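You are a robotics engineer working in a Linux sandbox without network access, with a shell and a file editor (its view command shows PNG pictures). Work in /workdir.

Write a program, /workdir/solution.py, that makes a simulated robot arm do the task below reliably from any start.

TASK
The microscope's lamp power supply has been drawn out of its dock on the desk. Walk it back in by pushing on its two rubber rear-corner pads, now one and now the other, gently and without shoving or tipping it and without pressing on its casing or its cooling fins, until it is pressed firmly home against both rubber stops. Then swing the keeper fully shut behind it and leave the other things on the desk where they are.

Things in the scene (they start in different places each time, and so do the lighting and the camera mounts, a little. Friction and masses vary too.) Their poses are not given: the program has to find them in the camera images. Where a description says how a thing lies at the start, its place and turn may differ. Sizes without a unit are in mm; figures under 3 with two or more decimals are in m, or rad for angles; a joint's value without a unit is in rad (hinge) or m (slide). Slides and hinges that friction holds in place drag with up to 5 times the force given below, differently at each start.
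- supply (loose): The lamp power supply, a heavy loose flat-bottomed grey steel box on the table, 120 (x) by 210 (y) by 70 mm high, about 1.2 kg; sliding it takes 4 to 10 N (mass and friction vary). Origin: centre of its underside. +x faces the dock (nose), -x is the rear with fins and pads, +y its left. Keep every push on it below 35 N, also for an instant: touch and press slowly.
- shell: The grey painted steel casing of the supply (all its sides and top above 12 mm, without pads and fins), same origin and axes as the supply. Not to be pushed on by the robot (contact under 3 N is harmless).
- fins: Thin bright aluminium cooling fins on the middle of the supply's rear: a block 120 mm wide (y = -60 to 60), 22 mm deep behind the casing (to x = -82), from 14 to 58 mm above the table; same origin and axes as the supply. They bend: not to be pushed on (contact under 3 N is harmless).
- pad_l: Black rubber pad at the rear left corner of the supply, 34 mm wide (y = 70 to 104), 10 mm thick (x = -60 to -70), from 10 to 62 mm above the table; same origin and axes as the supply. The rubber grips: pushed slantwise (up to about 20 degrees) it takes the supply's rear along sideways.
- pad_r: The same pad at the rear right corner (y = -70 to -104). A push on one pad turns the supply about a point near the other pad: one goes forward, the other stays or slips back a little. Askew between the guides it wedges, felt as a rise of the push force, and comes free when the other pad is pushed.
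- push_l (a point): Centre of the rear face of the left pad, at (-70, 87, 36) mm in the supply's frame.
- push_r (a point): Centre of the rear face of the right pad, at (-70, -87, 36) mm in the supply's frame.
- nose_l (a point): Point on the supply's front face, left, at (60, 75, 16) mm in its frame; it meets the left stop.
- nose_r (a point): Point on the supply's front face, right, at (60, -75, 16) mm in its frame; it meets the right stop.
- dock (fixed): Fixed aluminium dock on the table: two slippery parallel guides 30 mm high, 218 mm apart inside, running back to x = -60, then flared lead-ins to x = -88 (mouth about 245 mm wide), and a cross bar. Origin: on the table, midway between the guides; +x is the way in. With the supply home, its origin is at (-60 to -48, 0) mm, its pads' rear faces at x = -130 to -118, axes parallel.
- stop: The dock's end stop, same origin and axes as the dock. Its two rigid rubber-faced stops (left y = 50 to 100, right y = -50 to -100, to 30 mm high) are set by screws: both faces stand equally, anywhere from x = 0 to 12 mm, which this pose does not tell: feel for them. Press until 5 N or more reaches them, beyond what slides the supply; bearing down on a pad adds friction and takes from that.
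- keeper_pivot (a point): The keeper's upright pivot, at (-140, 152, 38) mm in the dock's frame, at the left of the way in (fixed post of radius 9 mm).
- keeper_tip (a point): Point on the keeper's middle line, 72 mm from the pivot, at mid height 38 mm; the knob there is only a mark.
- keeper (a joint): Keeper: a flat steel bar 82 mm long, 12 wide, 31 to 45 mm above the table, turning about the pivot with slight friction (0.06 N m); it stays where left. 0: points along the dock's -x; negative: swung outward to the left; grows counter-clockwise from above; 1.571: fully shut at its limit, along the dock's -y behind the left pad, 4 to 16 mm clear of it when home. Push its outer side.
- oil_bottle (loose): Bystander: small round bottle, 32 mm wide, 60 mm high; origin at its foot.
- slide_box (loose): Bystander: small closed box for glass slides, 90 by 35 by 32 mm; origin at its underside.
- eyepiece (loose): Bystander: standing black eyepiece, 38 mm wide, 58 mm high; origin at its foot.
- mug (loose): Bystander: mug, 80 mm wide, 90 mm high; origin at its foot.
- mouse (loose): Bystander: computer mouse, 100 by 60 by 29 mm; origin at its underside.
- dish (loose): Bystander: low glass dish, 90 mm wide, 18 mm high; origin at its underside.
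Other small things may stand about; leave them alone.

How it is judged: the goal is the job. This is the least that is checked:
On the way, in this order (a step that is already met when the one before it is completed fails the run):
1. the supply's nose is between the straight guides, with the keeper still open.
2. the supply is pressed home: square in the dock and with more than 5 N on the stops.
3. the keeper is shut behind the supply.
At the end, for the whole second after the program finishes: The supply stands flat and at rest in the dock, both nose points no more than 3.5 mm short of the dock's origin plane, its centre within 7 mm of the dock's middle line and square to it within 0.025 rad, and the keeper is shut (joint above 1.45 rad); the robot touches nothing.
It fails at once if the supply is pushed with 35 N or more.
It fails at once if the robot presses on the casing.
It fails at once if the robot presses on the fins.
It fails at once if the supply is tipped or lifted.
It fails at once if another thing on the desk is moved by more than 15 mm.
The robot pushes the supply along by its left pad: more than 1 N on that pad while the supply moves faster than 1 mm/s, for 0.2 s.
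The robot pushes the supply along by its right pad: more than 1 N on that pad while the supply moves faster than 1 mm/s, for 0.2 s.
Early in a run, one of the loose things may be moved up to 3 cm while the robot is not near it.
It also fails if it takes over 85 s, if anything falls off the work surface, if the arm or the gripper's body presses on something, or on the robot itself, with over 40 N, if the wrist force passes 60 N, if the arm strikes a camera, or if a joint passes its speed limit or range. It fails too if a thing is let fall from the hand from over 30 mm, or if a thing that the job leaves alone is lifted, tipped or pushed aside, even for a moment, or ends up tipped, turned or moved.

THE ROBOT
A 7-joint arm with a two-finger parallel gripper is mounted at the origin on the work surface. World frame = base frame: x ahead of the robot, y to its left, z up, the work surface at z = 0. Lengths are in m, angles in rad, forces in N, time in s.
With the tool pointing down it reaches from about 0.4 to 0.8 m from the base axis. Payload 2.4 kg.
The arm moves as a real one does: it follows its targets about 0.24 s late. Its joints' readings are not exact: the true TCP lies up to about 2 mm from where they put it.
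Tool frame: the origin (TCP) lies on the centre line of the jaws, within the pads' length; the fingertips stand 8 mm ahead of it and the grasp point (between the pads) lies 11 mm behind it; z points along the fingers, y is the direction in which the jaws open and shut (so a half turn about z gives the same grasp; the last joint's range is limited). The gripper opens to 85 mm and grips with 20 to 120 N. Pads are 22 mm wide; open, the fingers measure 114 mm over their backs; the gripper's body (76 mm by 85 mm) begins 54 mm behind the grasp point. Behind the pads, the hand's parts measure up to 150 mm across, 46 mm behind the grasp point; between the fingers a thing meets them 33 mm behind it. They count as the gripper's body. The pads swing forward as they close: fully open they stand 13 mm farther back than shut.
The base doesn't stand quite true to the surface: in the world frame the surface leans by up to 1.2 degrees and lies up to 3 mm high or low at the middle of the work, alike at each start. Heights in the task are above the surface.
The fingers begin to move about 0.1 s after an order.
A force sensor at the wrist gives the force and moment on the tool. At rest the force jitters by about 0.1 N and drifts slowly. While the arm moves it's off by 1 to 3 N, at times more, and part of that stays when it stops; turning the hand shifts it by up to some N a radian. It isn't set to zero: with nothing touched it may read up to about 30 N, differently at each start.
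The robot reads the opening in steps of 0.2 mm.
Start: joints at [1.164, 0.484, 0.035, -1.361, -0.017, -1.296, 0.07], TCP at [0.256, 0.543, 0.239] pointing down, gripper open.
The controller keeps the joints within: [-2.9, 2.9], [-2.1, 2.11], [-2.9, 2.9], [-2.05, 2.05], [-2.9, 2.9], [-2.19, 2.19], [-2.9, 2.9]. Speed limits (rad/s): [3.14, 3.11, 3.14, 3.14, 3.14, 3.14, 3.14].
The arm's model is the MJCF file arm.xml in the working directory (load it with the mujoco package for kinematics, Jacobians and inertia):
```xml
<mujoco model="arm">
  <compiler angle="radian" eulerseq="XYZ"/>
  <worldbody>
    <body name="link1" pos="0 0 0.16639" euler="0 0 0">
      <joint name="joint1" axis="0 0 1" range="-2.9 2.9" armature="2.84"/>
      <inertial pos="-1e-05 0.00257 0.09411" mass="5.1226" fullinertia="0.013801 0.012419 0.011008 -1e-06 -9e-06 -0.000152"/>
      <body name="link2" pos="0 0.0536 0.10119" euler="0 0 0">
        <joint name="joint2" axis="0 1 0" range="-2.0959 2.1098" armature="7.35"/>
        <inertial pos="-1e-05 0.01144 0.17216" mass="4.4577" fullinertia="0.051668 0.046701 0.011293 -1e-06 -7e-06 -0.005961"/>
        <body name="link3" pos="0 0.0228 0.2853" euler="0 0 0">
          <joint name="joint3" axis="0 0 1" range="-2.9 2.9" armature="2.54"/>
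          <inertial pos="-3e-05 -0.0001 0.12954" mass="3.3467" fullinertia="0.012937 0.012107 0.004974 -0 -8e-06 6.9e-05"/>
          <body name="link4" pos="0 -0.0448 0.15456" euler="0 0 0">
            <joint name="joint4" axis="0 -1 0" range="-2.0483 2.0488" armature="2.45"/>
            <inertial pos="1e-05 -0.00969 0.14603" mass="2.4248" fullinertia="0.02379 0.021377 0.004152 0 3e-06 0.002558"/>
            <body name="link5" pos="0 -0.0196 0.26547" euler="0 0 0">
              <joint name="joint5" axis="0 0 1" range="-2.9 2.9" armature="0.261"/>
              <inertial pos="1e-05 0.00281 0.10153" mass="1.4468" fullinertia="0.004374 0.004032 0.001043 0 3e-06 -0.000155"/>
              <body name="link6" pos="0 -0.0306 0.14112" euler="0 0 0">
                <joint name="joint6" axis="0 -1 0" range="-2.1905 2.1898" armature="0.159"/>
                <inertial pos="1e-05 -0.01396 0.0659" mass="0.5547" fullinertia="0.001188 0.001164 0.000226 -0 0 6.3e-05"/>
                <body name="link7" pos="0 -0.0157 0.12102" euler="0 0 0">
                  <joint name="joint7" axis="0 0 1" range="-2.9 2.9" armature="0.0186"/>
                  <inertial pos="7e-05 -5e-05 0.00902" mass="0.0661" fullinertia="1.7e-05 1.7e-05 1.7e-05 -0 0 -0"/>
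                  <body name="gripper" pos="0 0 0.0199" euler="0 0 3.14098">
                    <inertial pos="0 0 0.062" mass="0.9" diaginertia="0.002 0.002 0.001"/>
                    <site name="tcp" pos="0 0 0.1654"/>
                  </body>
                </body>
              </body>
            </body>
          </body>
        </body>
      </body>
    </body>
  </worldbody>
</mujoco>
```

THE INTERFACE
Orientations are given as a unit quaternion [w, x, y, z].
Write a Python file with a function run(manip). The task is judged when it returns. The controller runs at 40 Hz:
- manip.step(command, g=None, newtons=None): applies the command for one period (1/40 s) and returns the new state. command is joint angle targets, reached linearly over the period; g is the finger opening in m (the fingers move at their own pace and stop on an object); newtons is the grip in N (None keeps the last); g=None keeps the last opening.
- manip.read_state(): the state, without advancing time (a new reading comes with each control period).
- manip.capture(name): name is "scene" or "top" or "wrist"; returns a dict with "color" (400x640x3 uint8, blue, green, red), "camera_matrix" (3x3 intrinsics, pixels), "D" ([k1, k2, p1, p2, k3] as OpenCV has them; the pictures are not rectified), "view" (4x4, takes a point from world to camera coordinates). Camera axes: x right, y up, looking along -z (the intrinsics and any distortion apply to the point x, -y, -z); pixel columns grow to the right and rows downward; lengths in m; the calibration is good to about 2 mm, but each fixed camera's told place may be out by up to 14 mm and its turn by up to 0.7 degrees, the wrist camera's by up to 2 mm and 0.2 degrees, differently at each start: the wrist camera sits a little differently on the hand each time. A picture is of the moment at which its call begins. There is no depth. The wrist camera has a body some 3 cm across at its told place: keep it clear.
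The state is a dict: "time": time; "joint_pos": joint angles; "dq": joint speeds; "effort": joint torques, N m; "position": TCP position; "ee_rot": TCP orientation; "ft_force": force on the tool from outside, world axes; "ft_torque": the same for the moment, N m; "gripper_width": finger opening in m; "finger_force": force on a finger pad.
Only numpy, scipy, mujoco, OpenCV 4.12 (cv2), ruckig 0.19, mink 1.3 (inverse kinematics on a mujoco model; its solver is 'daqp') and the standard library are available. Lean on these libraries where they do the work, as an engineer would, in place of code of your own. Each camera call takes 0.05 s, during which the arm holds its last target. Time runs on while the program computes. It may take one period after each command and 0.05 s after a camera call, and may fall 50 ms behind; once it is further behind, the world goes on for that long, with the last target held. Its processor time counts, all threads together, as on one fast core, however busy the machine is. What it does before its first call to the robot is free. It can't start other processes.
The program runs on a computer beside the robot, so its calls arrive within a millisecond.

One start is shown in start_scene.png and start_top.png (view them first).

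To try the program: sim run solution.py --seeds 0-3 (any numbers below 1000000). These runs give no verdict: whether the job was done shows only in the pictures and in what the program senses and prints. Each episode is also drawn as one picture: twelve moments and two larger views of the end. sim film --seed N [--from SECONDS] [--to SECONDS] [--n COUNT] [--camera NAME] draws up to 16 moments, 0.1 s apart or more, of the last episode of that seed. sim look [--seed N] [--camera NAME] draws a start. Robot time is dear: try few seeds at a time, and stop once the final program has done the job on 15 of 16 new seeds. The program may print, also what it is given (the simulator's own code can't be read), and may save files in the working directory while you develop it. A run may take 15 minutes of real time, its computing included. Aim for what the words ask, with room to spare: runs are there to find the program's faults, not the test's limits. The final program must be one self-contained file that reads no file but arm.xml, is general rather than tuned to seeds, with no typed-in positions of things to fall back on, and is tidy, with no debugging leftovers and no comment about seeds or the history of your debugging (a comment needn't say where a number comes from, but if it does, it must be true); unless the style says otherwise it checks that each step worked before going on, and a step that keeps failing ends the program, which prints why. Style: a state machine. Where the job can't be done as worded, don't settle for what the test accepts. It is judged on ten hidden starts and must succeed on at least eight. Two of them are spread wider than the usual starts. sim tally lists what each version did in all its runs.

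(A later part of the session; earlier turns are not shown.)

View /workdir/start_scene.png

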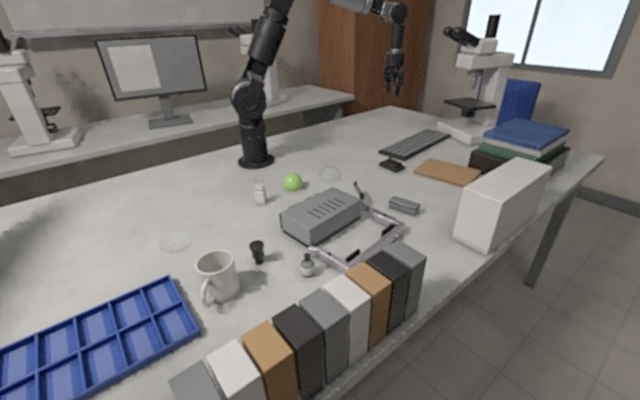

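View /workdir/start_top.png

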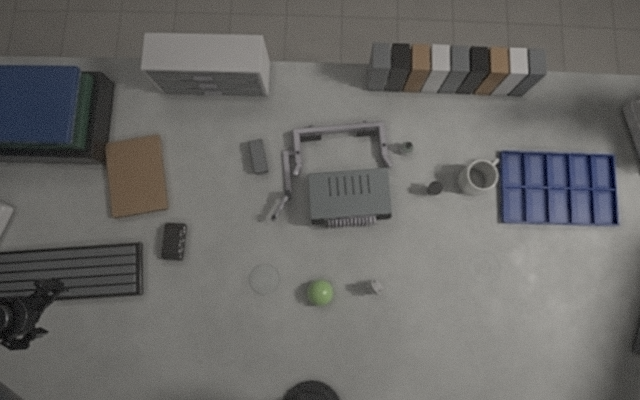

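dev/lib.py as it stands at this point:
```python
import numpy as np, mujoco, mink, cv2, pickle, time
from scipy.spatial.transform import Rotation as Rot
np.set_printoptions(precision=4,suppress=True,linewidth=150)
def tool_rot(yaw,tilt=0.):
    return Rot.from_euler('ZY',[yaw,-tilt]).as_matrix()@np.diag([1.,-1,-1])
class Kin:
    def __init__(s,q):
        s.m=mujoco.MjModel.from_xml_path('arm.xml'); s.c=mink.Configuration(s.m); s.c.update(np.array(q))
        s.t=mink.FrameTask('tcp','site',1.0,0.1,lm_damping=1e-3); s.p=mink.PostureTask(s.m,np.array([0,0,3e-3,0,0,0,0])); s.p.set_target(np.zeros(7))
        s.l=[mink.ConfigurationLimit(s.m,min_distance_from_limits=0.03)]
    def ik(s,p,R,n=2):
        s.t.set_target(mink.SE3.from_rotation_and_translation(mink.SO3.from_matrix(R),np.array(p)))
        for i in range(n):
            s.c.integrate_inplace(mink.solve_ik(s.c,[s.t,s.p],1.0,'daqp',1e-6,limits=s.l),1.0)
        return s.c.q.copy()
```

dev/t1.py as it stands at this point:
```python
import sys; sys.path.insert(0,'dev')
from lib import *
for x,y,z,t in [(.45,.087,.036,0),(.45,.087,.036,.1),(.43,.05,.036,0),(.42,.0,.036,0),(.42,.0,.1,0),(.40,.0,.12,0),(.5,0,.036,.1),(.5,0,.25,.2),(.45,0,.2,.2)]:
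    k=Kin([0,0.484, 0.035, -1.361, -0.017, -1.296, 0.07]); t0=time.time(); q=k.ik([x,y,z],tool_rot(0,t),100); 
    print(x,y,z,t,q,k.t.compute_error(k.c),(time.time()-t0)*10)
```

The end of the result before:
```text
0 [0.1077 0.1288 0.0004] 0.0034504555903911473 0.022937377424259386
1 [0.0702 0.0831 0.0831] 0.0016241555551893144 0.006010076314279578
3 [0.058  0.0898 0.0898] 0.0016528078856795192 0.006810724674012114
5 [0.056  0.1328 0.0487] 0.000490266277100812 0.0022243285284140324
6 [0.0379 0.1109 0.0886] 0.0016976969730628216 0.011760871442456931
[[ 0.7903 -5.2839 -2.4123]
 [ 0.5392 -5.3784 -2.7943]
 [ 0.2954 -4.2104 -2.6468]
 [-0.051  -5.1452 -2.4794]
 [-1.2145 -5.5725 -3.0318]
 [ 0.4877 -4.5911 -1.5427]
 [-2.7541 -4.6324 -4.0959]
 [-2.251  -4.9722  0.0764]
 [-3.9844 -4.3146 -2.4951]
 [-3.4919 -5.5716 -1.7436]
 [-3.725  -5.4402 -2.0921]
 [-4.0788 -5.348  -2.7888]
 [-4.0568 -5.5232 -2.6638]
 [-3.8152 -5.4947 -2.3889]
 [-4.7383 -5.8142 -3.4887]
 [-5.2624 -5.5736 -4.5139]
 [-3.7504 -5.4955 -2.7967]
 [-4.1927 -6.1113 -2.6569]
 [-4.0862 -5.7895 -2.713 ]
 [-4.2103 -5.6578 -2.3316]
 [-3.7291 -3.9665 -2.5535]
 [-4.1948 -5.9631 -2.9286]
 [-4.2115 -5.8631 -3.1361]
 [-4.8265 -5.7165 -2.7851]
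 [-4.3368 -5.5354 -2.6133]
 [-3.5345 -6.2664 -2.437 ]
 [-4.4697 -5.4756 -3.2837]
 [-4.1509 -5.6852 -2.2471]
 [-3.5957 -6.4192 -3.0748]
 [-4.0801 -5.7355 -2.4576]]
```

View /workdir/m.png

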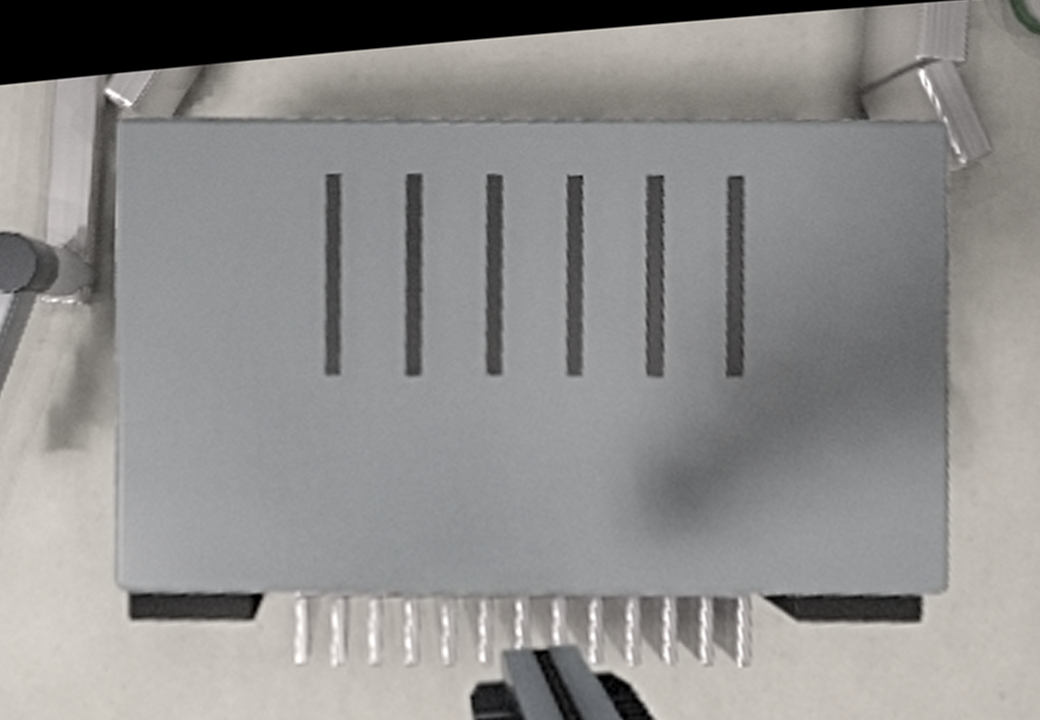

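```bash
cd /workdir; cat > dev/a_vision.py <<'E'
import cv2
import mink
import mujoco
import numpy as np
import ruckig
from scipy.optimize import least_squares
from scipy.spatial.transform import Rotation

cv2.setNumThreads(1)
MM = 1e-3


class Failure(Exception):
    """A step that cannot be done; the text says why."""


def frame(x=0.0, y=0.0, yaw=0.0, z=0.0, roll=0.0, pitch=0.0):
    """4x4 transform of a thing turned by yaw on a plane that leans by roll and pitch."""
    T = np.eye(4)
    T[:3, :3] = Rotation.from_euler("zxy", [yaw, roll, pitch]).as_matrix()
    T[:3, 3] = x, y, z
    return T


def apply(T, points):
    return np.asarray(points) @ T[:3, :3].T + T[:3, 3]


# ---------------------------------------------------------------- vision

class Edges:
    """Level edges of a thing, as sample points with outward normals. Sizes are given in mm.

    `dark` marks the edges whose inner side is known to be the darker one.
    """

    def __init__(self):
        self.points, self.normals, self.dark = np.zeros((0, 3)), np.zeros((0, 3)), np.zeros(0, bool)

    def add(self, xy, normals, z, dark):
        n = len(xy)
        self.points = np.vstack([self.points, np.c_[xy, np.full(n, z)] * MM])
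        self.normals = np.vstack([self.normals, np.c_[np.broadcast_to(normals, (n, 2)), np.zeros(n)]])
        self.dark = np.r_[self.dark, np.full(n, dark)]

    def line(self, a, b, normal, z, dark=False, spacing=6.0):
        a, b = np.array(a, float), np.array(b, float)
        n = max(2, round(np.linalg.norm(b - a) / spacing))
        self.add(a + np.outer((np.arange(n) + 0.5) / n, b - a), normal, z, dark)

    def disc(self, centre, radius, z, dark=True):
        angles = np.linspace(0, 2 * np.pi, 16, endpoint=False)
        normals = np.c_[np.cos(angles), np.sin(angles)]
        self.add(np.array(centre) + radius * normals, normals, z, dark)


def supply_edges():
    """The rim of the casing's top, its six vent slots and the pads' upper rear edges."""
    e = Edges()
    for s in (1, -1):
        e.line((s * 59.4, -100), (s * 59.4, 100), (s, 0), 69.4)
        e.line((-55, s * 104.4), (55, s * 104.4), (0, s), 69.4)
        e.line((-70, s * 73), (-70, s * 101), (-1, 0), 62, dark=True, spacing=4)
        for y in range(-50, 51, 20):
            e.line((-3, y + s * 2), (43, y + s * 2), (0, s), 70.3, dark=True)
            e.line((20 + s * 25, y - 1), (20 + s * 25, y + 1), (s, 0), 70.3, dark=True)
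    return e


def dock_edges():
    """The tops of the guides and the cross bar, the two bolt heads and the pivot's cap."""
    e = Edges()
    e.line((36.5, -120), (36.5, 120), (1, 0), 30)
    e.line((24, -105), (24, 105), (-1, 0), 30)
    for s in (1, -1):
        e.line((-58, s * 109), (20, s * 109), (0, -s), 30, spacing=4)
        e.line((-58, s * 123), (34, s * 123), (0, s), 30, spacing=4)
        e.disc((-30, s * 117), 4.6, 31)
    e.disc((-140, 152), 9, 46)
    return e


def keeper_edges():
    """The top of the keeper's bar and its knob; origin under the pivot, bar along -x."""
    e = Edges()
    for s in (1, -1):
        e.line((-14, s * 6), (-64, s * 6), (0, s), 45, spacing=3)
    e.disc((-72, 0), 6, 55, dark=False)
    return e


SUPPLY, DOCK, KEEPER = supply_edges(), dock_edges(), keeper_edges()

# Where the shut gripper shows in the wrist picture, with a margin (pixels).
HAND_OUTLINE = np.array([(120, 400), (128, 358), (298, 256), (320, 256), (323, 220),
                         (402, 220), (407, 256), (452, 256), (640, 348), (640, 400)])


class Picture:
    """A camera picture that can be sampled at points of the world."""

    def __init__(self, shot, shows_hand):
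        grey = cv2.cvtColor(shot["color"], cv2.COLOR_BGR2GRAY).astype(np.float32)
        self.image = np.log(cv2.GaussianBlur(grey, (0, 0), 0.7) + 20)
        if shows_hand:
            hand = cv2.fillPoly(np.zeros(grey.shape, np.uint8), [HAND_OUTLINE], 1)
            self.image[hand > 0] = np.nan
        self.view, self.K, self.D = shot["view"], shot["camera_matrix"], shot["D"]

    def project(self, points):
        p = apply(self.view, points)
        x, y = p[..., 0] / -p[..., 2], p[..., 1] / p[..., 2]
        k1, k2, p1, p2, k3 = self.D
        r2 = x * x + y * y
        gain = 1 + r2 * (k1 + r2 * (k2 + r2 * k3))
        u = x * gain + 2 * p1 * x * y + p2 * (r2 + 2 * x * x)
        v = y * gain + 2 * p2 * x * y + p1 * (r2 + 2 * y * y)
        return np.stack([self.K[0, 0] * u + self.K[0, 2], self.K[1, 1] * v + self.K[1, 2]], -1)

    def sample(self, grid):
        """Log brightness at a 2-D grid of world points; NaN where they are not in sight."""
        pixels = self.project(grid).astype(np.float32)
        return cv2.remap(self.image, pixels, None, cv2.INTER_LINEAR, borderValue=np.nan)


def search(edges, picture, base, centre, span, yaws, cell=2 * MM):
    """Coarse pose (x, y, yaw) in the frame `base`, within `span` of `centre`.

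    Correlates the edges' directions with the gradient of the picture seen from straight above.
    """
    reach = int(np.linalg.norm(edges.points[:, :2], axis=1).max() / cell) + 2
    nx, ny = (int(s / cell) for s in span)
    i, j = np.mgrid[-nx - reach:nx + reach + 1, -ny - reach:ny + reach + 1]
    height = np.full(i.shape, np.median(edges.points[:, 2]))
    plan = picture.sample(apply(base, np.dstack([centre[0] + i * cell, centre[1] + j * cell, height])))
    gx, gy = (np.nan_to_num(g) for g in np.gradient(cv2.GaussianBlur(plan, (3, 3), 0.7)))
    size = np.sqrt(gx * gx + gy * gy + 0.03 ** 2)
    gx, gy = gx / size, gy / size
    field = np.dstack([gx, gy, gx * gx - gy * gy, 2 * gx * gy]).astype(np.float32)
    best = (-np.inf, None)
    for yaw in yaws:
        turn = frame(yaw=yaw)
        cells = np.rint(apply(turn, edges.points)[:, :2] / cell).astype(int) + reach
        c, s, _ = apply(turn, edges.normals).T
        weights = np.c_[c, s, c * c - s * s, 2 * c * s] * np.c_[edges.dark, edges.dark, ~edges.dark, ~edges.dark]
        template = np.zeros((2 * reach + 1, 2 * reach + 1, 4), np.float32)
        np.add.at(template, tuple(cells.T), weights)
        _, score, _, (b, a) = cv2.minMaxLoc(cv2.matchTemplate(field, template, cv2.TM_CCORR))
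        if score > best[0]:
            best = score, np.array([centre[0] + (a - nx) * cell, centre[1] + (b - ny) * cell, yaw])
    return best[1]


def find_edges(edges, picture, T, window):
    """Look up to `window` to each side of every edge point of a thing at T for the real edge.

    Returns which points found one, its pixel, its unit normal in the picture, and which
    points are in sight.
    """
    step = 0.4 * MM
    offsets = np.arange(-round(window / step) - 2, round(window / step) + 3) * step
    points, normals = apply(T, edges.points), edges.normals @ T[:3, :3].T
    profile = picture.sample(points[:, None] + offsets[:, None] * normals[:, None])
    in_sight = np.isfinite(profile).all(1)
    slope = np.nan_to_num(profile[:, 2:] - profile[:, :-2])
    slope = np.where(edges.dark[:, None], slope, np.abs(slope))
    offsets = offsets[1:-1]
    peak = 1 + np.argmax((slope * np.exp(-0.5 * (offsets / window) ** 2))[:, 1:-1], 1)
    before, at, after = (slope[np.arange(len(peak)), peak + k] for k in (-1, 0, 1))
    found = in_sight & (at > 0.02) & (at >= before) & (at >= after)
    shift = offsets[peak] + 0.5 * step * (after - before) / np.maximum(2 * at - before - after, 1e-6)
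    hits, normals = (points + shift[:, None] * normals)[found], normals[found]
    pixels = picture.project(hits)
    along = picture.project(hits + MM * np.cross(normals, T[:3, 2])) - pixels
    across = along[:, ::-1] * (1, -1) / np.linalg.norm(along, axis=1, keepdims=True)
    return found, pixels, across, in_sight


def fit(edges, pictures, place, start, spread):
    """Refine the parameters of place(*parameters), a 4x4 pose, until the edges meet the pictures.

    `spread` is how far each parameter may plausibly be from `start`. Returns the parameters
    and the share of the edge points in sight that lie on an edge in the pictures.
    """
    start, spread = np.array(start, float), np.array(spread, float)
    change = np.zeros(len(start))
    for window in (4 * MM, 2.4 * MM, 1.6 * MM):
        T = place(*(start + change * spread))
        matches = [find_edges(edges, picture, T, window) for picture in pictures]

        def misfit(change):
            points = apply(place(*(start + change * spread)), edges.points)
            errors = [((picture.project(points[found]) - pixels) * across).sum(1)
                      for picture, (found, pixels, across, _) in zip(pictures, matches)]
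            return np.concatenate(errors + [change])

        result = least_squares(misfit, change, loss="cauchy", f_scale=window / (3 * MM), max_nfev=5)
        change = result.x
    in_sight = sum(match[3].sum() for match in matches)
    on_edge = np.sum(np.abs(result.fun[:-len(start)]) < 1.0)
    return start + change * spread, on_edge / max(in_sight, len(edges.points) / 2)
E
cat > dev/t2.py <<'E'
import sys; sys.path.insert(0,'dev')
from a_vision import *
import pickle,glob,time
np.set_printoptions(precision=4,suppress=True,linewidth=170)
def draw(c,pic,items):
    im=cv2.resize(c['color'],None,fx=2,fy=2,interpolation=cv2.INTER_CUBIC)
    for e,T in items:
        for u in pic.project(apply(T,e.points)): cv2.circle(im,tuple(np.rint((u*2+.5)*8).astype(int)),8,(0,0,255),-1,cv2.LINE_AA,3)
    return im
if __name__=='__main__':
  ims=[]
  for f in sorted(glob.glob('data/a_*.pkl')):
    pics,log=pickle.load(open(f,'rb')); P=[Picture(c,c['name']=='wrist') for c in pics]
    t=time.time(); s=search(SUPPLY,P[0],np.eye(4),(.58,0),(.2,.3),np.arange(-.7,.71,.05),2.5*MM); print('top',s,time.time()-t)
    t=time.time(); s=search(SUPPLY,P[2],np.eye(4),s,(.06,.06),s[2]+np.arange(-.3,.31,.03)); print('wr',s,time.time()-t)
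    t=time.time(); d=search(DOCK,P[2],np.eye(4),apply(frame(*s),(.15,0,0)),(.09,.09),s[2]+np.arange(-.5,.51,.025)); print('dock',d,time.time()-t)
    for vs in ([2],[3],[4],[3,4],[2,3,4]):
        t=time.time(); D,q=fit(DOCK,[P[i] for i in vs],frame,[*d,0,0,0],[.01,.01,.05,.004,.015,.015]); print('  dockfit',vs,D,q,time.time()-t)
    TD=frame(*D); S=np.linalg.inv(TD)@frame(*s); s=[S[0,3],S[1,3],s[2]-D[2],0]
    for vs in ([2],[3],[4],[5]):
        t=time.time(); S,q=fit(SUPPLY,[P[i] for i in vs],lambda *p:TD@frame(*p),s,[.01,.01,.05,.002]); print('  sup',vs,S,q,time.time()-t)
    print('  sup6',fit(SUPPLY,[P[i] for i in (2,3,4,5)],frame,[*(TD@frame(*S))[:2,3],S[2]+D[2],0,0,0],[.01,.01,.05,.004,.015,.015]))
    ims.append(draw(pics[2],P[2],[(DOCK,TD),(SUPPLY,TD@frame(*S))])[:600,300:1100])
  cv2.imwrite('m.png',np.vstack([np.hstack(ims[:2]),np.hstack([ims[2],ims[2]*0])]))
E
python dev/t2.py
cat > dev/t1.py <<'E'
import sys; sys.path.insert(0,'dev')
from lib import *
for q3 in (0,-.4,-.7,-1.0):
  for x,y,z,t in [(.44,.0,.04,.12),(.41,.0,.04,.12),(.39,.0,.11,.12),(.56,-.1,.04,.12)]:
    k=Kin([0,0.484, q3, -1.361, -0.017, -1.296, 0.07]); k.p.set_target(np.array([0,0,q3,0,0,0,0.])); q=k.ik([x,y,z],tool_rot(0,t),100); 
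    print(q3,x,y,z,t,q,k.t.compute_error(k.c))
E
python dev/t1.py
```

View /workdir/m.png

```text
top [ 0.5275 -0.06    0.1   ] 1.6647567749023438
wr [ 0.5395 -0.076   0.13  ] 0.7367725372314453
dock [ 0.7002 -0.0506  0.13  ] 2.460576057434082
  dockfit [2] [ 0.7008 -0.0501  0.1391 -0.0001 -0.0014  0.0036] 0.5789473684210527 0.04220890998840332
  dockfit [3] [ 0.7013 -0.0497  0.1435 -0.0008  0.0077  0.002 ] 0.7040816326530612 0.032022714614868164
  dockfit [4] [ 0.7007 -0.0494  0.1377  0.001  -0.0004 -0.0255] 0.6220095693779905 0.02866053581237793
  dockfit [3, 4] [ 0.7009 -0.0493  0.1433 -0.0001  0.0113 -0.0029] 0.5950617283950618 0.041136741638183594
  dockfit [2, 3, 4] [ 0.7008 -0.0497  0.1419  0.0005  0.0077 -0.0042] 0.5895765472312704 0.057321786880493164
  sup [2] [-0.1658 -0.0033 -0.0149 -0.0025] 0.7439613526570048 0.024127483367919922
  sup [3] [-0.1665 -0.0042 -0.0134 -0.0037] 0.7219251336898396 0.02650761604309082
  sup [4] [-0.1655 -0.0021 -0.0346 -0.0019] 0.8015267175572519 0.02468729019165039
  sup [5] [-0.1655 -0.0026 -0.0245 -0.0009] 0.8357487922705314 0.02409219741821289
  sup6 (array([ 0.5374, -0.0748,  0.1198, -0.0014,  0.0208, -0.0054]), np.float64(0.7540760869565217))
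top [ 0.5275 -0.0075 -0.25  ] 1.7308249473571777
wr [ 0.5175 -0.0115 -0.25  ] 0.699779748916626
dock [ 0.6748 -0.0346 -0.125 ] 2.3488590717315674
  dockfit [2] [ 0.6738 -0.0343 -0.135   0.0003  0.0046 -0.0259] 0.6507177033492823 0.03770184516906738
  dockfit [3] [ 0.6728 -0.0341 -0.1359  0.0003  0.0067 -0.0032] 0.6363636363636364 0.04340481758117676
  dockfit [4] [ 0.6734 -0.0339 -0.137   0.0004 -0.0058 -0.0003] 0.7751196172248804 0.04594993591308594
  dockfit [3, 4] [ 0.6733 -0.0341 -0.1348 -0.0001  0.0023 -0.0041] 0.722488038277512 0.06471371650695801
  dockfit [2, 3, 4] [ 0.6733 -0.0341 -0.135   0.0001  0.0035 -0.0067] 0.6810207336523126 0.06020307540893555
  sup [2] [-0.1591  0.003  -0.1244 -0.0001] 0.576271186440678 0.02451777458190918
  sup [3] [-0.1597  0.0038 -0.1212  0.0005] 0.635593220338983 0.024437665939331055
  sup [4] [-0.1604  0.0039 -0.1272 -0.0008] 0.7111111111111111 0.024055004119873047
  sup [5] [-0.1602  0.003  -0.1258 -0.0003] 0.7522935779816514 0.022327184677124023
  sup6 (array([ 0.5149, -0.0087, -0.2582, -0.0012,  0.0154, -0.003 ]), np.float64(0.6265822784810127))
top [ 0.5275 -0.0125 -0.1   ] 1.7435734272003174
wr [ 0.5195 -0.0145 -0.1   ] 0.6602022647857666
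dock [ 0.6728 -0.0455 -0.15  ] 2.299903154373169
  dockfit [2] [ 0.6731 -0.0455 -0.1574 -0.0007  0.0043 -0.0047] 0.6076555023923444 0.02779674530029297
  dockfit [3] [ 0.6728 -0.045  -0.1545 -0.0005  0.0086  0.0024] 0.6172248803827751 0.02969503402709961
  dockfit [4] [ 0.6726 -0.045  -0.1571  0.0009  0.0119 -0.0083] 0.7559808612440191 0.02847886085510254
  dockfit [3, 4] [ 0.6726 -0.045  -0.1547  0.      0.0115  0.0017] 0.6602870813397129 0.04230046272277832
  dockfit [2, 3, 4] [ 0.6727 -0.0451 -0.1557 -0.0001  0.0108  0.0003] 0.6618819776714514 0.053278446197509766
  sup [2] [-0.1567  0.0074  0.0627 -0.0023] 0.5833333333333334 0.022670745849609375
  sup [3] [-0.1572  0.006   0.0694 -0.0037] 0.7288135593220338 0.020631790161132812
  sup [4] [-0.1571  0.0082  0.0692 -0.0028] 0.6666666666666666 0.023144006729125977
  sup [5] [-0.156   0.0075  0.0625 -0.0007] 0.7192982456140351 0.022288799285888672
  sup6 (array([ 0.5198, -0.0132, -0.0884, -0.0009,  0.0159, -0.0122]), np.float64(0.6896551724137931))
0 0.44 0.0 0.04 0.12 [ 0.4482  0.5214 -0.4465 -2.0183  0.4011 -0.5606 -0.2639] [-0.     -0.     -0.     -0.0003  0.0012 -0.    ]
0 0.41 0.0 0.04 0.12 [ 0.7034  0.655  -0.788  -2.0183  0.7792 -0.6514 -0.5791] [-0.0001 -0.     -0.     -0.0004  0.0026 -0.    ]
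0 0.39 0.0 0.11 0.12 [ 0.8684  0.5139 -0.9385 -2.0183  0.6026 -0.7704 -0.4107] [-0.0001 -0.      0.     -0.0006  0.0035  0.    ]
0 0.56 -0.1 0.04 0.12 [-0.1244  0.5915 -0.     -1.7657  0.0241 -0.6654 -0.1418] [0. 0. 0. 0. 0. 0.]
-0.4 0.44 0.0 0.04 0.12 [ 0.4516  0.5225 -0.4505 -2.0183  0.4053 -0.5599 -0.2673] [-0.     -0.     -0.     -0.      0.0001 -0.    ]
-0.4 0.41 0.0 0.04 0.12 [ 0.7071  0.6582 -0.7935 -2.0183  0.7867 -0.6526 -0.5851] [-0.     -0.     -0.     -0.0002  0.0013 -0.    ]
-0.4 0.39 0.0 0.11 0.12 [ 0.8732  0.5183 -0.9455 -2.0183  0.6106 -0.7711 -0.4172] [-0.0001 -0.      0.     -0.0003  0.0021  0.    ]
-0.4 0.56 -0.1 0.04 0.12 [ 0.1538  0.7118 -0.4    -1.6582  0.4162 -0.733  -0.4404] [ 0.  0. -0.  0.  0.  0.]
-0.7 0.44 0.0 0.04 0.12 [ 0.6234  0.6483 -0.7    -1.959   0.6884 -0.6464 -0.4981] [ 0. -0.  0.  0.  0.  0.]
-0.7 0.41 0.0 0.04 0.12 [ 0.71    0.6605 -0.7977 -2.0183  0.7923 -0.6535 -0.5896] [-0.     -0.     -0.     -0.0001  0.0003 -0.    ]
-0.7 0.39 0.0 0.11 0.12 [ 0.8768  0.5216 -0.9509 -2.0183  0.6168 -0.7717 -0.4221] [-0.     -0.      0.     -0.0002  0.0009  0.    ]
-0.7 0.56 -0.1 0.04 0.12 [ 0.3222  0.8558 -0.7    -1.5896  0.7372 -0.843  -0.6576] [-0.  0.  0.  0.  0.  0.]
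-1.0 0.44 0.0 0.04 0.12 [ 0.7787  0.8703 -1.     -1.9048  1.0397 -0.8355 -0.7592] [ 0.  0. -0.  0.  0.  0.]
-1.0 0.41 0.0 0.04 0.12 [ 0.8127  0.8228 -1.     -1.9838  1.0347 -0.793  -0.7755] [-0.  0. -0.  0.  0.  0.]
-1.0 0.39 0.0 0.11 0.12 [ 0.9017  0.561  -1.     -2.0101  0.6771 -0.7936 -0.4729] [-0.  0.  0.  0.  0.  0.]
-1.0 0.56 -0.1 0.04 0.12 [ 0.4405  1.0521 -1.     -1.5399  1.0619 -1.0178 -0.8421] [ 0.  0. -0.  0.  0.  0.]
```

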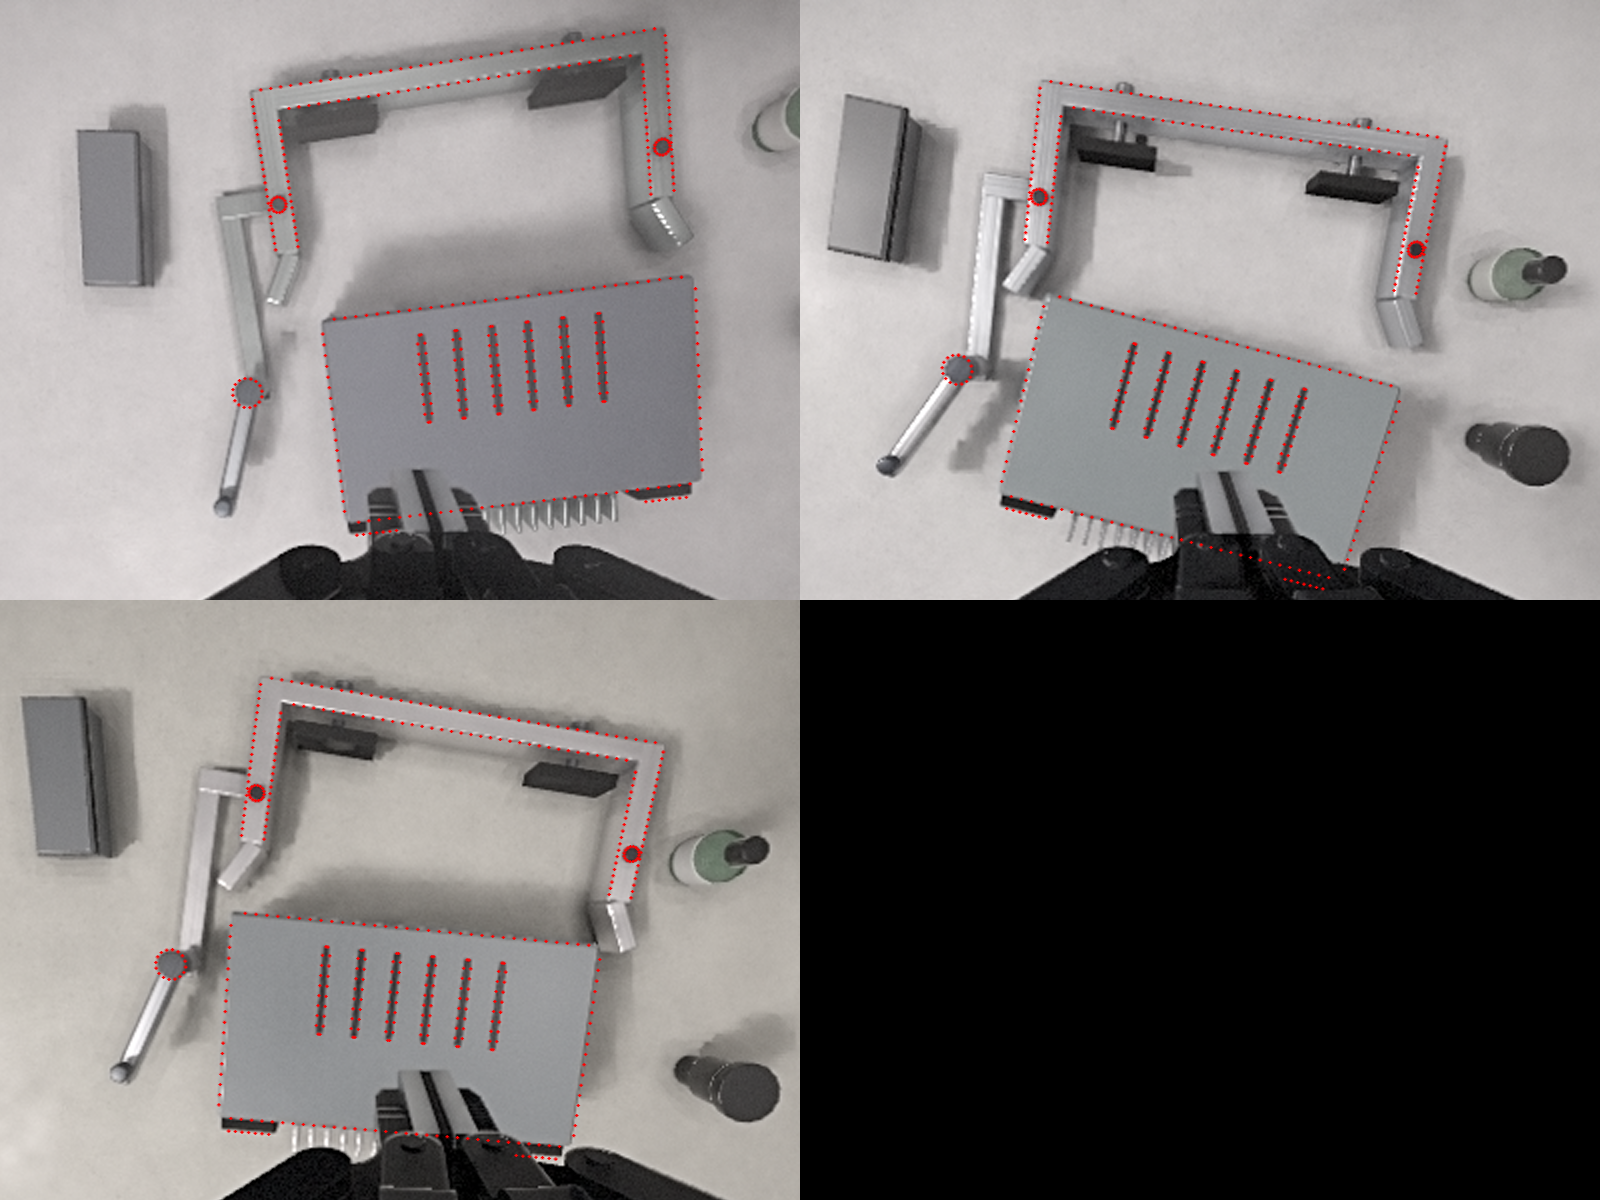

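```bash
cd /workdir; python - <<'E'
s=open('dev/a_vision.py').read()
a=s.index("    field = np.dstack([gx"); b=s.index("def find_edges")
s=s[:a]+'''    field = np.stack([gx, gy, gx * gx - gy * gy, 2 * gx * gy]).astype(np.float32)
    shifted = np.lib.stride_tricks.sliding_window_view(field, (2 * nx + 1, 2 * ny + 1), (1, 2))
    channel = np.where(edges.dark, 0, 2)
    best = (-np.inf, None)
    for yaw in yaws:
        turn = frame(yaw=yaw)
        a, b = np.rint(apply(turn, edges.points)[:, :2] / cell).astype(int).T + reach
        c, s, _ = apply(turn, edges.normals).T.astype(np.float32)
        weights = np.where(edges.dark, (c, s), (c * c - s * s, 2 * c * s))
        score = sum(np.tensordot(weights[k], shifted[channel + k, a, b], 1) for k in (0, 1))
        if score.max() > best[0]:
            a, b = np.unravel_index(score.argmax(), score.shape)
            best = score.max(), np.array([centre[0] + (a - nx) * cell, centre[1] + (b - ny) * cell, yaw])
    return best[1]


'''+s[b:]
a=s.index("        result = least_squares"); 
s=s[:a]+'''        errors = misfit(change)
        jacobian = approx_fprime(change, misfit, 1e-3).reshape(len(errors), -1)
        step = np.zeros(len(start))
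        for _ in range(8):
            weights = 1 / (1 + ((errors + jacobian @ step) / (window / (3 * MM))) ** 2)
            step = -np.linalg.solve(jacobian.T * weights @ jacobian, jacobian.T * weights @ errors)
        change = change + step
    in_sight = sum(match[3].sum() for match in matches)
    on_edge = np.sum(np.abs(misfit(change)[:-len(start)]) < 1.0)
    return start + change * spread, on_edge / max(in_sight, len(edges.points) / 2)
'''
s=s.replace("import least_squares","import approx_fprime").replace("(4 * MM, 2.4 * MM, 1.6 * MM)","(4 * MM, 2.8 * MM, 2 * MM, 1.6 * MM)")
s=s.replace("e.line((-70, s * 73), (-70, s * 101)","e.line((-68.7, s * 73), (-68.7, s * 101)")
open('dev/a_vision.py','w').write(s)
E
python dev/t2.py
cat > dev/t3.py <<'E'
import sys; sys.path.insert(0,'dev')
from t2 import *
def bias(e,pic,T):
    found,px,ac,_=find_edges(e,pic,T,2.4*MM)
    p=apply(T,e.points)[found]; n=(e.normals@T[:3,:3].T)[found]
    r=((px-pic.project(p))*ac).sum(1)/((pic.project(p+n*MM)-pic.project(p))*ac).sum(1)
    out=np.full(len(found),np.nan); out[found]=r; return out
def groups(e):
    g=[];k=0
    key=[(tuple(n) if abs(n[0]*n[1])<1e-9 else None) for n in e.normals]
    return g
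import a_vision
orig=Edges.add
def add(s,xy,n,z,d):
    s.g=getattr(s,'g',[])+[(len(s.dark),len(s.dark)+len(xy),np.mean(xy,0))]; orig(s,xy,n,z,d)
Edges.add=add; SU=supply_edges(); DO=dock_edges()
RS=[];RD=[]
for f in sorted(glob.glob('data/a_*.pkl')):
    pics,log=pickle.load(open(f,'rb')); P=[Picture(c,c['name']=='wrist') for c in pics]
    s=search(SUPPLY,P[2],np.eye(4),(.53,-.03),(.06,.06),np.arange(-.3,.31,.03))
    d=search(DOCK,P[2],np.eye(4),apply(frame(*s),(.15,0,0)),(.04,.04),s[2]+np.arange(-.3,.31,.025))
    D,q=fit(DOCK,P[2:5],frame,[*d,0,0,0],[.01,.01,.05,.004,.015,.015]); S,q=fit(SUPPLY,P[2:],frame,[*s,0,0,0],[.01,.01,.05,.004,.015,.015])
    RS+=[bias(SU,p,frame(*S)) for p in P[2:]]; RD+=[bias(DO,p,frame(*D)) for p in P[2:5]]
np.set_printoptions(precision=1)
import warnings; warnings.simplefilter('ignore')
for e,R in((SU,RS),(DO,RD)):
    for a,b,c in e.g: print(c,e.normals[a,:2],np.nanmedian(np.array(R)[:,a:b],1))
E
python dev/t3.py
```

```text
top [ 0.5275 -0.06    0.1   ] 2.488199234008789
wr [ 0.5395 -0.076   0.13  ] 0.03462481498718262
dock [ 0.7002 -0.0506  0.13  ] 0.10889887809753418
  dockfit [2] [ 0.701  -0.0501  0.1392 -0.0003 -0.0031  0.0007] 0.6602870813397129 0.013858556747436523
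  dockfit [3] [ 0.7014 -0.0497  0.1435 -0.001   0.0082  0.0011] 0.673469387755102 0.010692358016967773
  dockfit [4] [ 0.7008 -0.0493  0.1377  0.0009 -0.0019 -0.0262] 0.6650717703349283 0.010735273361206055
  dockfit [3, 4] [ 0.701  -0.0493  0.1433 -0.0001  0.0114 -0.0045] 0.6 0.016638994216918945
  dockfit [2, 3, 4] [ 0.701  -0.0497  0.1421  0.0003  0.0092 -0.0116] 0.5863192182410424 0.024483680725097656
  sup [2] [-0.1659 -0.0031 -0.0191 -0.0011] 0.7342995169082126 0.009679794311523438
  sup [3] [-0.1665 -0.0038 -0.0192 -0.0022] 0.7058823529411765 0.009209871292114258
  sup [4] [-0.1651 -0.0021 -0.0353 -0.0005] 0.8421052631578947 0.009386301040649414
  sup [5] [-0.1653 -0.0024 -0.0248  0.0005] 0.8720379146919431 0.009505510330200195
  sup6 (array([ 0.5369, -0.0749,  0.1169, -0.0014,  0.0192,  0.0008]), np.float64(0.7764227642276422))
top [ 0.5275 -0.0075 -0.25  ] 0.6637246608734131
wr [ 0.5175 -0.0115 -0.25  ] 0.027591466903686523
dock [ 0.6748 -0.0346 -0.125 ] 0.10268092155456543
  dockfit [2] [ 0.6736 -0.0343 -0.1348  0.0007  0.0077 -0.0209] 0.7129186602870813 0.011363983154296875
  dockfit [3] [ 0.6726 -0.0338 -0.1359  0.0007  0.0094  0.0013] 0.6985645933014354 0.010617256164550781
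  dockfit [4] [ 0.6735 -0.034  -0.1366  0.0004 -0.004  -0.0032] 0.7511961722488039 0.011174440383911133
  dockfit [3, 4] [ 0.6733 -0.034  -0.1353 -0.      0.0013 -0.0037] 0.6985645933014354 0.01629018783569336
  dockfit [2, 3, 4] [ 0.6734 -0.0341 -0.1351  0.      0.0026 -0.0048] 0.6921850079744817 0.021923065185546875
  sup [2] [-0.1594  0.0031 -0.1207  0.0006] 0.632768361581921 0.009669303894042969
  sup [3] [-0.1598  0.0037 -0.121   0.0002] 0.6440677966101694 0.015949249267578125
  sup [4] [-0.1608  0.004  -0.1235 -0.0017] 0.7777777777777778 0.009288311004638672
  sup [5] [-0.1604  0.003  -0.1248 -0.0002] 0.7945205479452054 0.010767221450805664
  sup6 (array([ 0.5148, -0.0087, -0.2581, -0.0012,  0.0152, -0.002 ]), np.float64(0.6350710900473934))
top [ 0.5275 -0.0125 -0.1   ] 0.7026097774505615
wr [ 0.5195 -0.0145 -0.1   ] 0.025893211364746094
dock [ 0.6728 -0.0455 -0.15  ] 0.1060037612915039
  dockfit [2] [ 0.6731 -0.0454 -0.1584 -0.0007  0.002  -0.0028] 0.6842105263157895 0.012831926345825195
  dockfit [3] [ 0.6728 -0.0451 -0.1546 -0.0006  0.0087  0.0035] 0.6794258373205742 0.011623620986938477
  dockfit [4] [ 0.6726 -0.045  -0.1565  0.0009  0.0109 -0.0064] 0.7368421052631579 0.013306856155395508
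  dockfit [3, 4] [ 0.6726 -0.045  -0.1548  0.0001  0.0121  0.0009] 0.6889952153110048 0.01836109161376953
  dockfit [2, 3, 4] [ 0.6727 -0.0451 -0.1555 -0.0001  0.0108  0.0007] 0.671451355661882 0.03204941749572754
  sup [2] [-0.1568  0.0072  0.0648 -0.0035] 0.5604395604395604 0.012862205505371094
  sup [3] [-0.1573  0.0056  0.0687 -0.0043] 0.8135593220338984 0.013297796249389648
  sup [4] [-0.1571  0.0082  0.0698 -0.003 ] 0.7430555555555556 0.013152122497558594
  sup [5] [-0.156   0.0075  0.0642 -0.0006] 0.7456140350877193 0.013402223587036133
  sup6 (array([ 0.5199, -0.0133, -0.0892, -0.0011,  0.0146, -0.0153]), np.float64(0.6761619190404797))
[59.4 -0. ] [1. 0.] [-1.2 -1.2 -0.8 -0.   0.9  0.4 -0.9 -0.1 -0.1 -0.3 -0.1 -0.3]
[  0.  104.4] [0. 1.] [ 0.1  1.  -0.4  0.3  0.1  0.9  0.  -0.2 -0.4  1.  -0.4  0.3]
[-68.7  87. ] [-1.  0.] [ nan  nan  nan  nan -0.9  nan -1.2  0.  -0.8  nan -0.4 -0.4]
[ 20. -48.] [0. 1.] [-0.2  0.3 -0.  -0.1 -0.6 -0.2  nan -0.7 -0.2  0.1  nan -0.3]
[ 45. -50.] [1. 0.] [-0.2  0.1  0.4  0.2  0.2 -0.5  nan -0.   0.7  0.5  nan  0.9]
[ 20. -28.] [0. 1.] [-0.2  0.2  0.  -0.  -0.7 -0.3  0.2 -0.4 -0.2  0.1 -0.3 -0.1]
[ 45. -30.] [1. 0.] [ 0.   0.1  0.2  0.3 -0.2 -0.5  0.1  0.   0.8  0.6  1.2  0.9]
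[20. -8.] [0. 1.] [-0.3  0.3 -0.2 -0.1 -0.8 -0.3 -0.1 -0.9 -0.5 -0.1 -0.3 -0.3]
[ 45. -10.] [1. 0.] [ 0.1  0.   0.1  0.1 -0.7 -0.4  0.2 -0.1  0.1  0.5  1.2  0.9]
[20. 12.] [0. 1.] [-0.3  0.3 -0.   0.1 -0.6  0.3  0.2 -0.6 -0.2  0.1 -0.  -0.2]
[45. 10.] [1. 0.] [ 0.2 -0.1  0.4  0.3 -0.2 -0.4  0.4 -0.   0.8  0.6  1.2  1.1]
[20. 32.] [0. 1.] [-0.2  0.4  0.   0.1 -0.7  nan  0.4 -0.5 -0.1  nan  0.3 -0.2]
[45. 30.] [1. 0.] [ 0.4  0.2  0.4  0.3  0.3 -0.2  0.6  0.1  1.2  1.1  1.3  1.2]
[20. 52.] [0. 1.] [-0.3  0.1  0.  -0.  -0.6 -0.1  0.2 -0.5 -0.  -0.3  0.5 -0.3]
[45. 50.] [1. 0.] [ 0.4  0.3  0.3  0.1 -0.1 -0.7  0.3 -0.1  0.5  0.6  1.3  1.2]
[-59.4  -0. ] [-1.  0.] [-0.1  0.1  nan  0.1 -0.1  nan -0.3  0.5 -0.4  nan -0.4 -0. ]
[   0.  -104.4] [ 0. -1.] [ 0.1 -0.7 -0.3  0.  -1.4 -0.7  nan -1.  -1.6 -0.5  nan  0.3]
[-68.7 -87. ] [-1.  0.] [ 0.  -0.2  nan  0.   nan  nan  nan -0.2  nan  nan  nan -0.1]
[ 20. -52.] [ 0. -1.] [ 0.1 -0.1 -0.   0.5 -0.1 -0.1  nan  0.4  0.1 -0.1  nan  0.4]
[ -5. -50.] [-1.  0.] [ nan -0.3  nan -0.3  nan  nan  nan -0.1  nan  nan  nan -1.1]
[ 20. -32.] [ 0. -1.] [ 0.4  0.  -0.1  0.5 -0.2 -0.1 -0.8  0.3 -0.3 -0.  -0.7  0.5]
[ -5. -30.] [-1.  0.] [-0.1 -0.2  nan  0.   nan  nan  nan -0.1  nan  nan  nan -0.9]
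[ 20. -12.] [ 0. -1.] [ 0.2 -0.2 -0.4  0.3 -0.3 -0.2 -1.1  0.  -0.4 -0.1 -0.7  0.1]
[ -5. -10.] [-1.  0.] [ nan -0.   nan -0.3  nan  nan  nan -0.2  nan  nan  nan -1.2]
[20.  8.] [ 0. -1.] [ 0.1 -0.1 -0.3  0.2 -0.3 -0.1 -0.9  0.  -0.5 -0.1 -0.7 -0. ]
[-5. 10.] [-1.  0.] [-0.2  0.   nan -0.2  nan  nan -0.6 -0.1  nan  nan  nan -1.4]
[20. 28.] [ 0. -1.] [ 0.  -0.2 -0.3  0.3 -0.2 -0.5 -0.7 -0.  -0.5  nan -0.5 -0.1]
[-5. 30.] [-1.  0.] [-0.2 -0.3  nan -0.  -0.7  nan -0.5 -0.   nan  nan -0.5 -1.1]
[20. 48.] [ 0. -1.] [-0.  -0.3 -0.2  0.2 -0.5 -0.9 -0.8 -0.2 -0.7  nan -0.7 -0.3]
[-5. 50.] [-1.  0.] [-0.2  nan  nan -0.3 -0.6  nan -0.7 -0.2  nan  nan -0.7 -1.3]
[36.5  0. ] [1. 0.] [-0.4 -0.  -0.4  0.2 -0.3  0.1 -0.2 -0.4  0. ]
[24.  0.] [-1.  0.] [-0.2 -0.2 -0.2  0.   0.3 -0.4 -0.3 -0.2 -0.4]
[-19. 109.] [ 0. -1.] [-0.  -0.7 -0.4  0.3 -0.3 -0.4 -0.1 -0.4 -0.5]
[-12. 123.] [0. 1.] [ 1.1 -0.2  0.3  0.6  0.9 -0.2 -0.2  0.2  0.8]
[-30. 117.] [1. 0.] [ 0.1  0.   0.3 -0.3 -0.1  0.3 -0.2  0.1  0.5]
[ -19. -109.] [0. 1.] [-0.6 -0.7  0.5  0.5 -0.2  0.4  0.2  1.6 -0.7]
[ -12. -123.] [ 0. -1.] [ 0.5 -0.9  0.9  0.1 -0.2  0.2  0.1 -0.2  0.2]
[ -30. -117.] [1. 0.] [ 0.5  0.5  0.5 -0.2 -0.1 -0.   0.3  0.5  0.3]
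[-140.  152.] [1. 0.] [-0.4 -0.3  0.  -0.1  0.  -0.1 -0.8 -0.3  0.3]
```

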